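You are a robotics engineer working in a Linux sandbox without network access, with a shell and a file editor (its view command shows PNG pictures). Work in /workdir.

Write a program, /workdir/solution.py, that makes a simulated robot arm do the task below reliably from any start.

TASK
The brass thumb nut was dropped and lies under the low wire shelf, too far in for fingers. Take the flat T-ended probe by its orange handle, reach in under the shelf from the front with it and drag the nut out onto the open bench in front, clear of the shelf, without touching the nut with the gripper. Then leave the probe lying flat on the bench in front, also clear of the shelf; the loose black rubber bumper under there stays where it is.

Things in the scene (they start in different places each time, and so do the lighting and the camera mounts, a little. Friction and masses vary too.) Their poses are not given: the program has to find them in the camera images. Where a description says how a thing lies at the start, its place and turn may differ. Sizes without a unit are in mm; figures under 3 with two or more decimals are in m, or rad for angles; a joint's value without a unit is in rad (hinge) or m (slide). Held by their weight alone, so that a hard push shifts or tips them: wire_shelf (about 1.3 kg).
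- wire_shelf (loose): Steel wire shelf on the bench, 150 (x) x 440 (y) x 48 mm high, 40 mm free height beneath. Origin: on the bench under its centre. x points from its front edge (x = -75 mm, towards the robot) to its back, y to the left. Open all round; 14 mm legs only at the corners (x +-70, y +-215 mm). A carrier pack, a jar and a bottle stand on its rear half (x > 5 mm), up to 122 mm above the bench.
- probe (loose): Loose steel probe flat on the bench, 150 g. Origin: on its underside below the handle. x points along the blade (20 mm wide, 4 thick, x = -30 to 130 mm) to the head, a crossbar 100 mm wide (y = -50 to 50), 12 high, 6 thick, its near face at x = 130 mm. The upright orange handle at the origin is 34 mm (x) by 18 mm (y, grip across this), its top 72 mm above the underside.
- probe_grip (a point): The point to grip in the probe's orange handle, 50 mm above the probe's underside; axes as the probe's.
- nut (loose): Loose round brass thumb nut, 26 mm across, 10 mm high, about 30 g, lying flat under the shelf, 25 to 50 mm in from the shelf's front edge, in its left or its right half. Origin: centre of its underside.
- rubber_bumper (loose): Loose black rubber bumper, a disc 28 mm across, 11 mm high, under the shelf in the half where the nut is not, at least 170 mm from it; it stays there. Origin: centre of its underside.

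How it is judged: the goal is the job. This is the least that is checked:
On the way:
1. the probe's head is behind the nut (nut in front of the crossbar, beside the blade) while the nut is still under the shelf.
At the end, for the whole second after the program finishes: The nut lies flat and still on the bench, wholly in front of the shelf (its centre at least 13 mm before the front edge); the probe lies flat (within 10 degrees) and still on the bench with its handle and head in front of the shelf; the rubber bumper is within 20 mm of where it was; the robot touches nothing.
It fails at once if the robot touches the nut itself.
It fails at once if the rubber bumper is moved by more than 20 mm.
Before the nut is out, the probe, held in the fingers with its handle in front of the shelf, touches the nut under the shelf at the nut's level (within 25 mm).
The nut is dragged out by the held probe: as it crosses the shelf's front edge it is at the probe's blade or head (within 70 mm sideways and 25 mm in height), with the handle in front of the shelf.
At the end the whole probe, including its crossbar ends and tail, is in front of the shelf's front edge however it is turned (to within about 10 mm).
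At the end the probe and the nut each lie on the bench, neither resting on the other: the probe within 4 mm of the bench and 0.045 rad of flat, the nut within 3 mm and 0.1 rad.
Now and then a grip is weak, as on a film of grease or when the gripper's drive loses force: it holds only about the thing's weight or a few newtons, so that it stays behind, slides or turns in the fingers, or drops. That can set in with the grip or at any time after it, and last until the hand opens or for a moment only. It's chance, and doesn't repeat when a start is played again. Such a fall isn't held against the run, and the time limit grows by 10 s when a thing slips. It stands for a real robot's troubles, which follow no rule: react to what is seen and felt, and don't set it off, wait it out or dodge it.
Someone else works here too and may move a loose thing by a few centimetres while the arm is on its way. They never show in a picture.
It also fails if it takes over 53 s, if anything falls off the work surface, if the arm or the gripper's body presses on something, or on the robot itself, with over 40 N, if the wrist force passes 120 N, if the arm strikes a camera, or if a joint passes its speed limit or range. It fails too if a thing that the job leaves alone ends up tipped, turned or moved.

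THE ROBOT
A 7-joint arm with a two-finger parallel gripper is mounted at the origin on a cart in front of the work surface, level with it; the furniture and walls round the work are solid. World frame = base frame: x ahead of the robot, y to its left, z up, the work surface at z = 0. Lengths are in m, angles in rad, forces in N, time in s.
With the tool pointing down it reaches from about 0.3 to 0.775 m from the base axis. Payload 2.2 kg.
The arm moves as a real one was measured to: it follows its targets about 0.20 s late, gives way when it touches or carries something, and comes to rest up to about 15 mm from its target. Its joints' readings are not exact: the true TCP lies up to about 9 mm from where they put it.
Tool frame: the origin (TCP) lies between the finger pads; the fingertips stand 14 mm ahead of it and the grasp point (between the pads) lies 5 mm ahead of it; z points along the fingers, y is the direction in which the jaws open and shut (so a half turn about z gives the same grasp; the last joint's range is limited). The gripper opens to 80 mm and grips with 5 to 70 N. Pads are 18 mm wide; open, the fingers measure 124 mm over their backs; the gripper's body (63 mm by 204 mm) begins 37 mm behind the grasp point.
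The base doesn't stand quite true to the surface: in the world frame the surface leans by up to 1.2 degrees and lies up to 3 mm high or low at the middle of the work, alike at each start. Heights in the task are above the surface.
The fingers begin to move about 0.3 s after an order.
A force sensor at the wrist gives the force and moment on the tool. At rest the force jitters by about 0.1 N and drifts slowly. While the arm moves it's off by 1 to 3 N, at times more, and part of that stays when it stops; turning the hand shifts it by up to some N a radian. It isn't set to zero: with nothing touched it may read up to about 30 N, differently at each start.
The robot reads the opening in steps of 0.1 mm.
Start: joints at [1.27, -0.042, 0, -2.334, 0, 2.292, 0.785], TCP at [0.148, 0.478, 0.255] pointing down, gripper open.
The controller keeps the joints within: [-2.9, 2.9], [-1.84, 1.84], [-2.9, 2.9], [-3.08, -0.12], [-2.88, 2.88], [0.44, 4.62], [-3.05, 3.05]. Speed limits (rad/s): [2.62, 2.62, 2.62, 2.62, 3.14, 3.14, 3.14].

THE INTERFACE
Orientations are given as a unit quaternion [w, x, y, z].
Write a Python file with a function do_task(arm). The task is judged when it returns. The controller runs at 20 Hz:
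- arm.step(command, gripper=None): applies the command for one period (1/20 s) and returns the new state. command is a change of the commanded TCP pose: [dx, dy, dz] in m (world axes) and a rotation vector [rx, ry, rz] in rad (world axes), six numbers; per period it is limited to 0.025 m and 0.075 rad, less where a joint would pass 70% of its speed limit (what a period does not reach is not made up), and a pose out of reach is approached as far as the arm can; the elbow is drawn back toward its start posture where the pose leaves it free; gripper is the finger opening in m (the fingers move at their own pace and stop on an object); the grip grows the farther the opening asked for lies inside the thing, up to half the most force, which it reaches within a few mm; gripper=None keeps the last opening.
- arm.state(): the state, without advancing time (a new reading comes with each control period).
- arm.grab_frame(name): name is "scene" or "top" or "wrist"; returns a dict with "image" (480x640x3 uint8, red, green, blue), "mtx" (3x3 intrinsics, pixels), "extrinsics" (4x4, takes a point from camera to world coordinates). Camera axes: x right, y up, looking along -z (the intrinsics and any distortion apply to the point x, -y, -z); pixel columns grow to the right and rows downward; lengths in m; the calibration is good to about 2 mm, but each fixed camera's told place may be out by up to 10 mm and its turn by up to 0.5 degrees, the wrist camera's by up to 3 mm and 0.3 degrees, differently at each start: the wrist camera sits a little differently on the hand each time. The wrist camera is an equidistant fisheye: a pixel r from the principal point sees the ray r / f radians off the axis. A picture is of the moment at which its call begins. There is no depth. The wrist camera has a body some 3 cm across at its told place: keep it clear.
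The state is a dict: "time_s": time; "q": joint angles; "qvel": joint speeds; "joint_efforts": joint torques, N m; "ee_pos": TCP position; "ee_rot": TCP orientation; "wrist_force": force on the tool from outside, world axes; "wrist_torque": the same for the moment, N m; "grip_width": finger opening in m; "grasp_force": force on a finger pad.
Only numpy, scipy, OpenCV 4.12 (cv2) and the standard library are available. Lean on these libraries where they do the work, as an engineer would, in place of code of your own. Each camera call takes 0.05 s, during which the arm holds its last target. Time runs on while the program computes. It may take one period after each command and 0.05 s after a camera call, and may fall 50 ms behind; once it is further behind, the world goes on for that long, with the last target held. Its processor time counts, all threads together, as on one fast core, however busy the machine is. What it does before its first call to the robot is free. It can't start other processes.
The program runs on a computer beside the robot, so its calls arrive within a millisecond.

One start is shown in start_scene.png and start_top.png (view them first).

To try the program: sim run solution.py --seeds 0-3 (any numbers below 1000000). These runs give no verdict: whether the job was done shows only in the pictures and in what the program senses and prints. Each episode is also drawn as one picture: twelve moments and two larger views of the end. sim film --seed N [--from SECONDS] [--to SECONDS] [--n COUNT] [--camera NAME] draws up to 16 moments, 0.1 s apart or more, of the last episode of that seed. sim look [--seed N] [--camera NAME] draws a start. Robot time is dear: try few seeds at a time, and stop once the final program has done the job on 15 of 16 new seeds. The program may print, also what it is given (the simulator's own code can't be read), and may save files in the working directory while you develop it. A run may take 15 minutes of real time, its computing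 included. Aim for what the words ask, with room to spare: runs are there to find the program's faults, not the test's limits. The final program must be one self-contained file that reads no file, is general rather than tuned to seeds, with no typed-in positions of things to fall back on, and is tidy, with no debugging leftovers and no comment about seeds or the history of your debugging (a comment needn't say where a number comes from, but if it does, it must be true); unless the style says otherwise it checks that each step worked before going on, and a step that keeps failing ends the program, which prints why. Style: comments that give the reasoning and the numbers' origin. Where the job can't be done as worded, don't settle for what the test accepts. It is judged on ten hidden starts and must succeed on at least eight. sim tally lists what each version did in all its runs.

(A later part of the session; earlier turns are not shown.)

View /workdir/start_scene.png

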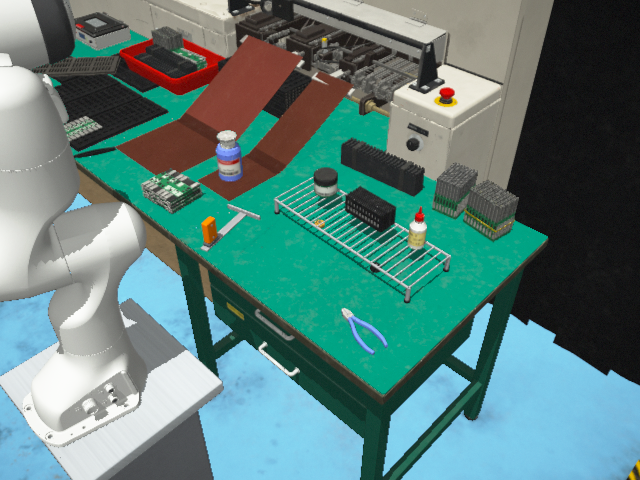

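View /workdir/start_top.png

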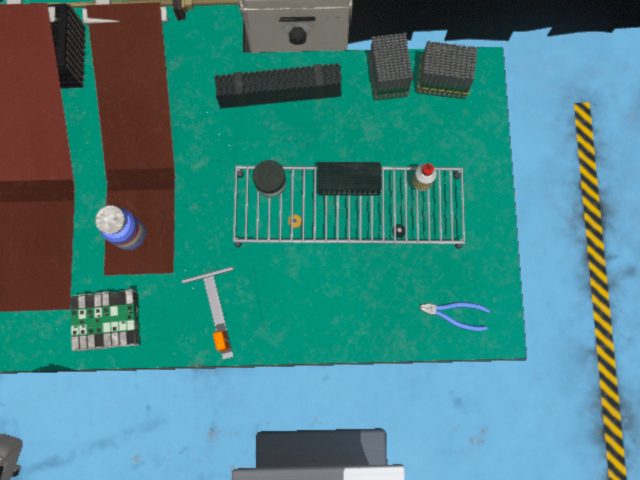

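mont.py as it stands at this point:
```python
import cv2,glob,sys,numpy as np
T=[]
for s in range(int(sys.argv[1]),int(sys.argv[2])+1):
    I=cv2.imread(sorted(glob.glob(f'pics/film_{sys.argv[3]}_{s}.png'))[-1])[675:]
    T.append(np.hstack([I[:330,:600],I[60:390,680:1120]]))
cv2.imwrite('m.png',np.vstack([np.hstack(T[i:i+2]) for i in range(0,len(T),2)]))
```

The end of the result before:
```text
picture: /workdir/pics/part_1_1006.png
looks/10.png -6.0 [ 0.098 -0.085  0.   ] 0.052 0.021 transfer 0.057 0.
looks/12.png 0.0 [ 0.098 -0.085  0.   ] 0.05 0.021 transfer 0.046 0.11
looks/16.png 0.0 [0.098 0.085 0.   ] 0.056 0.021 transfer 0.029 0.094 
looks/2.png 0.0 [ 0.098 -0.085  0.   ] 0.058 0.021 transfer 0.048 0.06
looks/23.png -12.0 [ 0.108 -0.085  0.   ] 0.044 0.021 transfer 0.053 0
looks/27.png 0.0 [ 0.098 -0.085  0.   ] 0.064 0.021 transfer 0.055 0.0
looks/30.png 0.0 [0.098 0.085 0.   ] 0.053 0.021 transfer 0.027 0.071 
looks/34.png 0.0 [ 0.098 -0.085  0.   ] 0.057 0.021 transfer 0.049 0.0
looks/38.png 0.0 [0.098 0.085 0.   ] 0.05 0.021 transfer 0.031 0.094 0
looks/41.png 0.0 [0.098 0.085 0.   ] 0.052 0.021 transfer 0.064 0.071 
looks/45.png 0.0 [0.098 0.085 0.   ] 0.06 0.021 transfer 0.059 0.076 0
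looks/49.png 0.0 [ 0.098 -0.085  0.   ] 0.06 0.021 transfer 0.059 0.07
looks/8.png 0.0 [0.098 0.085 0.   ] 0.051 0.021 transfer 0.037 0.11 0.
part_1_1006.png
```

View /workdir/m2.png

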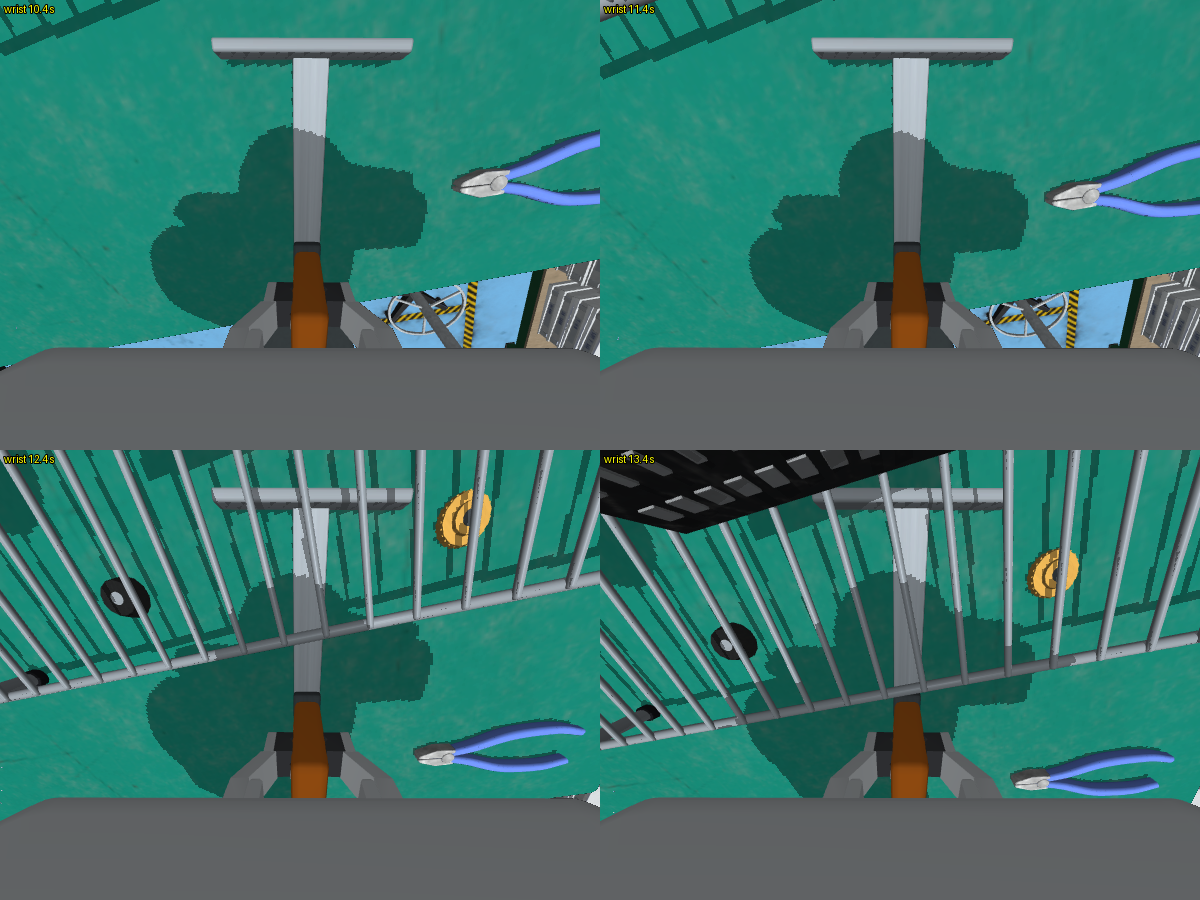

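```bash
cd /workdir; awk 'length>120{print FILENAME": "FNR}' solution.py; sim run solution.py --seeds 2000-2007 | tee a.txt | grep -v drawn; n=$(grep -o 'film_[0-9]*_2000' a.txt | cut -d_ -f2); python3 mont.py 2000 2007 $n
```

View /workdir/m.png

```text
seed 2000: ran (21.69 s, 1.09 s of it while the program computed)
  peaks (forces smoothed over 0.04 s; joint_speed as a share of its limit): {'wrist_N': 4.67, 'joint_speed': 0.21}; upsets: ['probe was moved 18 mm at 2.2 s']
  printed:
    Done: the nut's centre is 60 mm and the probe 29 mm in front of the shelf.
seed 2001: ran (19.54 s, 0.59 s of it while the program computed)
  peaks (forces smoothed over 0.04 s; joint_speed as a share of its limit): {'wrist_N': 5.96, 'joint_speed': 0.22}
  printed:
    Done: the nut's centre is 82 mm and the probe 27 mm in front of the shelf.
seed 2002: ran (20.2 s)
  peaks (forces smoothed over 0.04 s; joint_speed as a share of its limit): {'wrist_N': 6.34, 'joint_speed': 0.19}
  printed:
    Done: the nut's centre is 58 mm and the probe 27 mm in front of the shelf.
seed 2003: ran (19.27 s, 0.07 s of it while the program computed)
  peaks (forces smoothed over 0.04 s; joint_speed as a share of its limit): {'wrist_N': 3.73, 'joint_speed': 0.32}
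  printed:
    Done: the nut's centre is 58 mm and the probe 28 mm in front of the shelf.
seed 2004: ran (25.33 s, 0.08 s of it while the program computed)
  peaks (forces smoothed over 0.04 s; joint_speed as a share of its limit): {'wrist_N': 7.29, 'joint_speed': 0.25}; upsets: ['probe was moved 35 mm at 1.4 s']
  printed:
    6.5 s: the probe slipped in the fingers.
    Done: the nut's centre is 58 mm and the probe 26 mm in front of the shelf.
seed 2005: ran (19.16 s, 0.11 s of it while the program computed)
  peaks (forces smoothed over 0.04 s; joint_speed as a share of its limit): {'wrist_N': 7.76, 'joint_speed': 0.37}; upsets: ['probe was moved 27 mm at 1.6 s']
  printed:
    Done: the nut's centre is 60 mm and the probe 27 mm in front of the shelf.
seed 2006: ran (17.85 s)
  peaks (forces smoothed over 0.04 s; joint_speed as a share of its limit): {'wrist_N': 5.32, 'joint_speed': 0.2}; upsets: ['probe was moved 24 mm at 1.3 s']
  printed:
    Done: the nut's centre is 58 mm and the probe 27 mm in front of the shelf.
seed 2007: ran (19.2 s, 0.05 s of it while the program computed)
  peaks (forces smoothed over 0.04 s; joint_speed as a share of its limit): {'wrist_N': 3.4, 'joint_speed': 0.3}; upsets: ['probe was moved 34 mm at 2.2 s']
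  printed:
    Done: the nut's centre is 56 mm and the probe 25 mm in front of the shelf.
8 run
```

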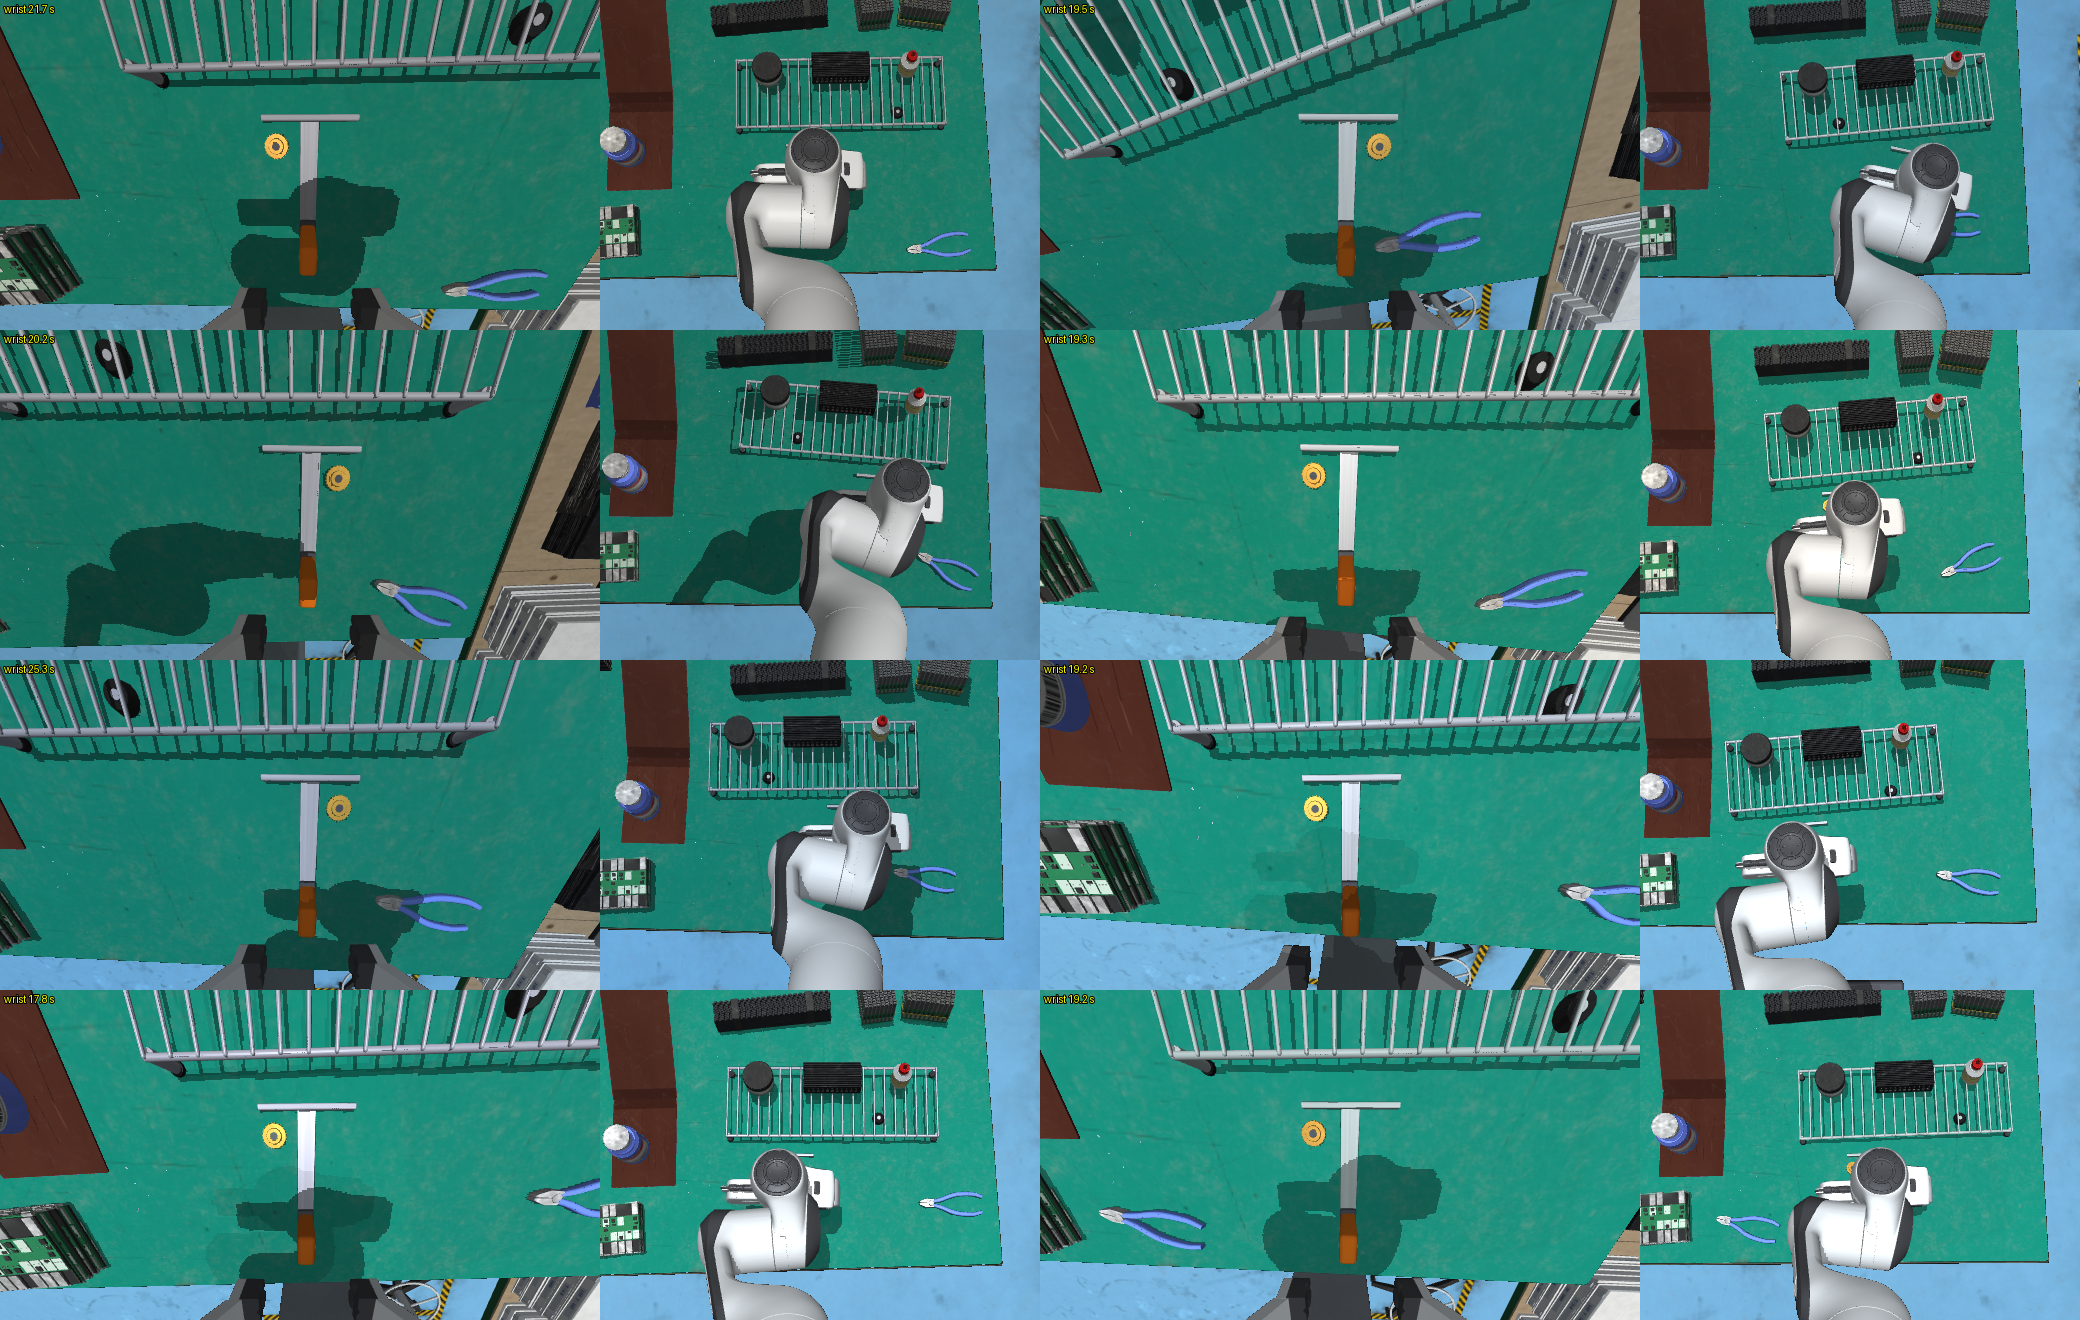

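```bash
cd /workdir; sim run solution.py --seeds 2008-2015 | tee a.txt | grep -v drawn; n=$(grep -o 'film_[0-9]*_2008' a.txt | cut -d_ -f2); python3 mont.py 2008 2015 $n
mkdir -p cmp; for s in $(seq 2000 2015); do f=$(sim film --seed $s --from 0 --to 60 --n 2 --camera top | awk '{print $2}'); cp $f cmp/$s.png; done
python3 -c "
import cv2,numpy as np
T=[]
for s in range(2000,2016):
    I=cv2.imread(f'cmp/{s}.png'); h,w=I.shape[:2]
    a,b=I[:450,:600],I[:450,600:1200]
    d=np.abs(a.astype(int)-b).max(2)>40
    o=(a*0.7).astype(np.uint8); o[d]=(o[d]*.4+np.array([150,0,150])).astype(np.uint8); T.append(o[90:360,60:540])
print(I.shape)
cv2.imwrite('m2.png',np.vstack([np.hstack(T[i*4:i*4+4]) for i in range(4)]))"
```

View /workdir/m.png

View /workdir/m2.png

```text
seed 2008: ran (21.95 s, 0.1 s of it while the program computed)
  peaks (forces smoothed over 0.04 s; joint_speed as a share of its limit): {'wrist_N': 6.01, 'joint_speed': 0.39}
  printed:
    Done: the nut's centre is 56 mm and the probe 24 mm in front of the shelf.
seed 2009: ran (20.6 s)
  peaks (forces smoothed over 0.04 s; joint_speed as a share of its limit): {'wrist_N': 6.13, 'joint_speed': 0.19}; upsets: ['probe was moved 31 mm at 1.4 s']
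  printed:
    Done: the nut's centre is 79 mm and the probe 26 mm in front of the shelf.
seed 2010: ran (18.3 s)
  peaks (forces smoothed over 0.04 s; joint_speed as a share of its limit): {'wrist_N': 5.56, 'joint_speed': 0.21}
  printed:
    Done: the nut's centre is 57 mm and the probe 26 mm in front of the shelf.
seed 2011: ran (20.55 s)
  peaks (forces smoothed over 0.04 s; joint_speed as a share of its limit): {'wrist_N': 4.95, 'joint_speed': 0.34}; upsets: ['probe was moved 30 mm at 2.5 s']
  printed:
    Done: the nut's centre is 56 mm and the probe 25 mm in front of the shelf.
seed 2012: ran (20.1 s)
  peaks (forces smoothed over 0.04 s; joint_speed as a share of its limit): {'wrist_N': 6.99, 'joint_speed': 0.36}
  printed:
    Done: the nut's centre is 55 mm and the probe 23 mm in front of the shelf.
seed 2013: ran (18.85 s)
  peaks (forces smoothed over 0.04 s; joint_speed as a share of its limit): {'wrist_N': 6.17, 'joint_speed': 0.21}; upsets: ['probe was moved 24 mm at 1.3 s']
  printed:
    Done: the nut's centre is 66 mm and the probe 28 mm in front of the shelf.
seed 2014: ran (19.45 s)
  peaks (forces smoothed over 0.04 s; joint_speed as a share of its limit): {'wrist_N': 5.22, 'joint_speed': 0.22}; upsets: ['probe was moved 28 mm at 1.2 s']
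  printed:
    Done: the nut's centre is 62 mm and the probe 31 mm in front of the shelf.
seed 2015: ran (20.3 s)
  peaks (forces smoothed over 0.04 s; joint_speed as a share of its limit): {'wrist_N': 5.05, 'joint_speed': 0.19}; upsets: ['probe was moved 31 mm at 1.1 s']
  printed:
    Done: the nut's centre is 57 mm and the probe 27 mm in front of the shelf.
8 run
(450, 1200, 3)
```

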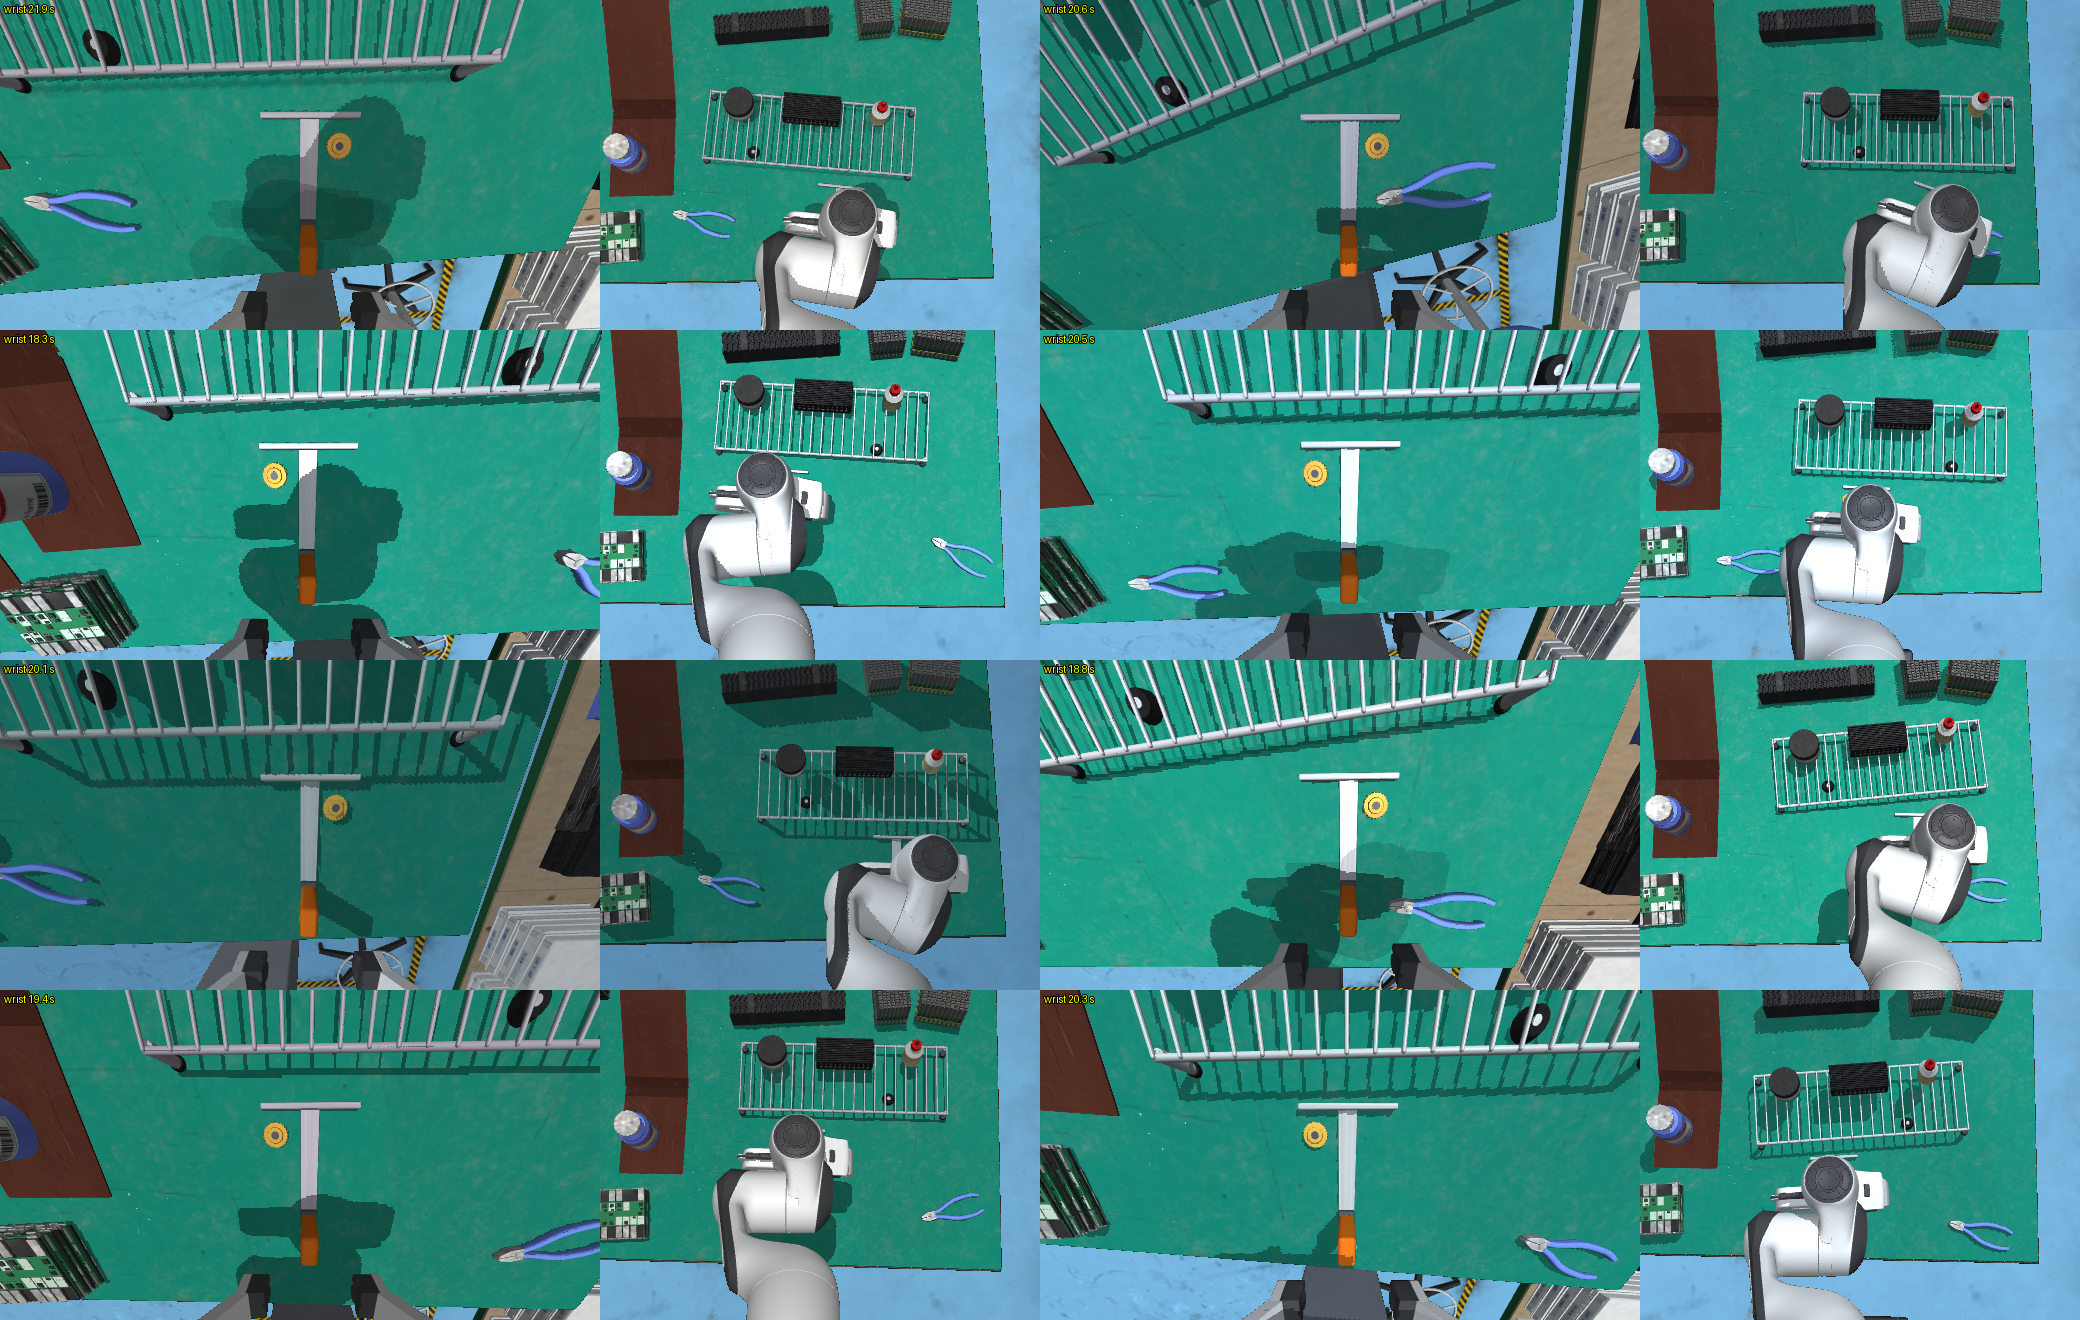

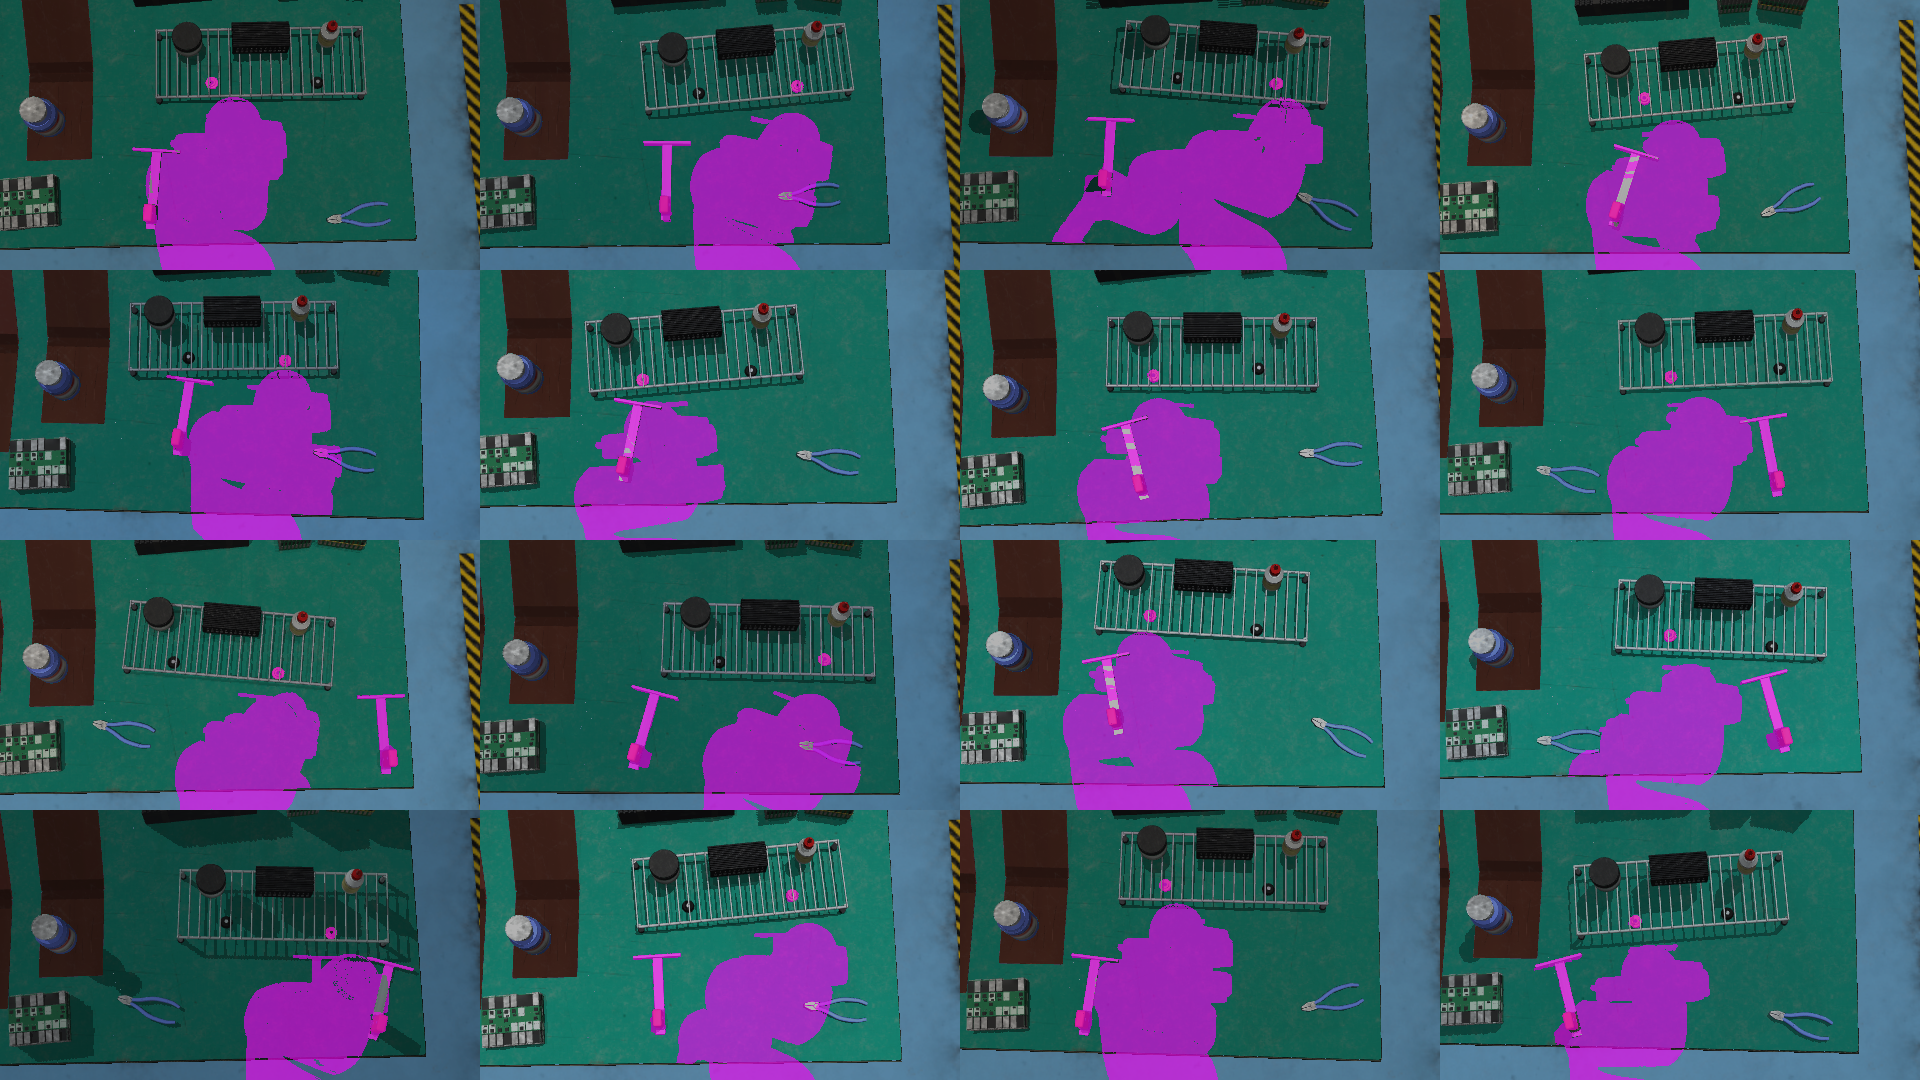

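```bash
cd /workdir; sim tally solution.py; sed -n 1,60p solution.py; grep -nE "seed|DBG|pickle|open\(" solution.py; grep -n "print(" solution.py
```

```text
version 1, p0.py: 1 runs, on seeds 0; peak wrist force 0 N, highest fall 0 mm, largest shift of a thing to be left alone 0 mm
version 2, p1.py: 1 runs, on seeds 0; peak wrist force 6 N, highest fall 0 mm, largest shift of a thing to be left alone 0 mm
version 3, p2.py: 2 runs, on seeds 1-2; peak wrist force 20 N, highest fall 0 mm, largest shift of a thing to be left alone 0 mm
version 4, dev.py: 2 runs, on seeds 0-1; peak wrist force 8 N, highest fall 0 mm, largest shift of a thing to be left alone 0 mm
version 5, dev.py: 6 runs, on seeds 10-11,13,23,29,44; peak wrist force 8 N, highest fall 0 mm, largest shift of a thing to be left alone 0 mm
version 6, i1.py: 1 runs, on seeds 13; peak wrist force 6 N, highest fall 0 mm, largest shift of a thing to be left alone 0 mm
version 7, i2.py: 1 runs, on seeds 11; peak wrist force 7 N, highest fall 0 mm, largest shift of a thing to be left alone 0 mm
version 8, i3.py: 1 runs, on seeds 10; peak wrist force 6 N, highest fall 0 mm, largest shift of a thing to be left alone 0 mm
version 9, solution.py: 8 runs, on seeds 1000-1007; peak wrist force 8 N, highest fall 0 mm, largest shift of a thing to be left alone 0 mm
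version 10, dev2.py: 1 runs, on seeds 1006; peak wrist force 6 N, highest fall 0 mm, largest shift of a thing to be left alone 0 mm
version 11, solution.py as it stands: 16 runs, on seeds 2000-2015; peak wrist force 8 N, highest fall 0 mm, largest shift of a thing to be left alone 0 mm
"""Fetch the brass nut from under the wire shelf with the T-ended probe.

The top camera gives the layout, the wrist camera the last millimetres. The
probe goes in on a lane beside the nut, steps sideways behind it and pulls it
out. Going over the nut instead would leave only 9 mm above and below the head
(40 free - 10 nut - 12 crossbar), no more than the arm's own error.

A pose is (x, y, z, yaw) in the frame of the arm's readings; metres and radians.
"""
import contextlib
import itertools

import cv2
import numpy as np
from scipy.ndimage import map_coordinates
from scipy.optimize import least_squares, minimize
from scipy.spatial.transform import Rotation

# Sizes from the task description.
SHELF_FRONT, SHELF_LEG, LEG_RADIUS = -0.075, (0.070, 0.215), 0.010  # 14 mm legs, to their corners
HEAD_NEAR, HEAD_FAR, HEAD_HALF, HEAD_TOP = 0.130, 0.136, 0.050, 0.012
TAIL, BLADE_HALF, BLADE_TOP = -0.030, 0.010, 0.004
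HANDLE_HALF, HANDLE_TOP = (0.017, 0.009), 0.072
NUT_RADIUS, BUMPER_RADIUS = 0.013, 0.014
PROBE_WEIGHT = 1.5  # N, from its 150 g
# Estimates that agree with the pictures: the rails' centre lines and the handle's orange part.
RAIL_HALF, RAIL_HEIGHT = (0.071, 0.216), 0.044
HANDLE_BOTTOM, HANDLE_ROUNDING = 0.014, 0.004

# The grip: pads (18 mm) well within the handle (34 mm), grasp point 50 mm up, TCP 5 mm above that.
GRIP_AHEAD, GRIP_HEIGHT = 0.002, 0.055
OPENING = 0.050        # 16 mm free on each side of the handle, and slim enough beside the shelf
LOOK_FROM = (0.030, 0, 0.150)  # whole probe in the wrist picture, fingertips above the things on the shelf
# Carried like this, the head has 14 mm under it and 14 mm over it to the shelf.
CARRY_HEIGHT = 0.014
CARRY_OVER_CLUTTER = 0.050  # in front of the shelf only, and well over a pair of pliers
# The nut's place in the probe's frame when the head has gone in: 19 mm short of the crossbar and
# still in the wrist picture; 8 mm off the blade and 19 mm inside the crossbar's end.
NUT_AHEAD, NUT_ASIDE = 0.098, 0.031
NUT_AHEAD_MOST = HEAD_NEAR - NUT_RADIUS - 0.003  # for a nut that lies unusually deep
# From the probe's origin to the shelf's edge. The least leaves 11 mm between handle and rail and keeps
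# the wrist camera short of the jar. Within 40 mm the rail may hide the handle's foot from that camera.
STANDOFF_LEAST, STANDOFF_IN_VIEW, STANDOFF_WANTED = 0.028, 0.040, 0.044
WAIT_GAP, PULL_GAP = 0.025, 0.035  # from the probe to the shelf's edge, before going in and after the pull
ATTEMPTS = 6  # a clean run takes about 20 s and taking the probe anew about 7 s, so more would not fit


class Trouble(Exception):
    """A step did not work; the job can be taken up again from a fresh look."""


class BadGrip(Trouble):
    """The probe may no longer sit in the fingers as it did: it has to be taken anew."""


# ---------------------------------------------------------------- geometry

def to_world(pose, points):
    """Points (..., 3) given in the frame of a pose, in the frame the pose is given in."""
    c, s = np.cos(pose[3]), np.sin(pose[3])
786:        print(f"Not started: {trouble}.")
795:            print(f"{job.hand.state['time_s']:.1f} s: {trouble}.")
798:            print(f"Done: the nut's centre is {-scene.depth(scene.nut) * 1000:.0f} mm and the probe "
801:    print(f"Given up after {ATTEMPTS} attempts, for the reasons above.")
```

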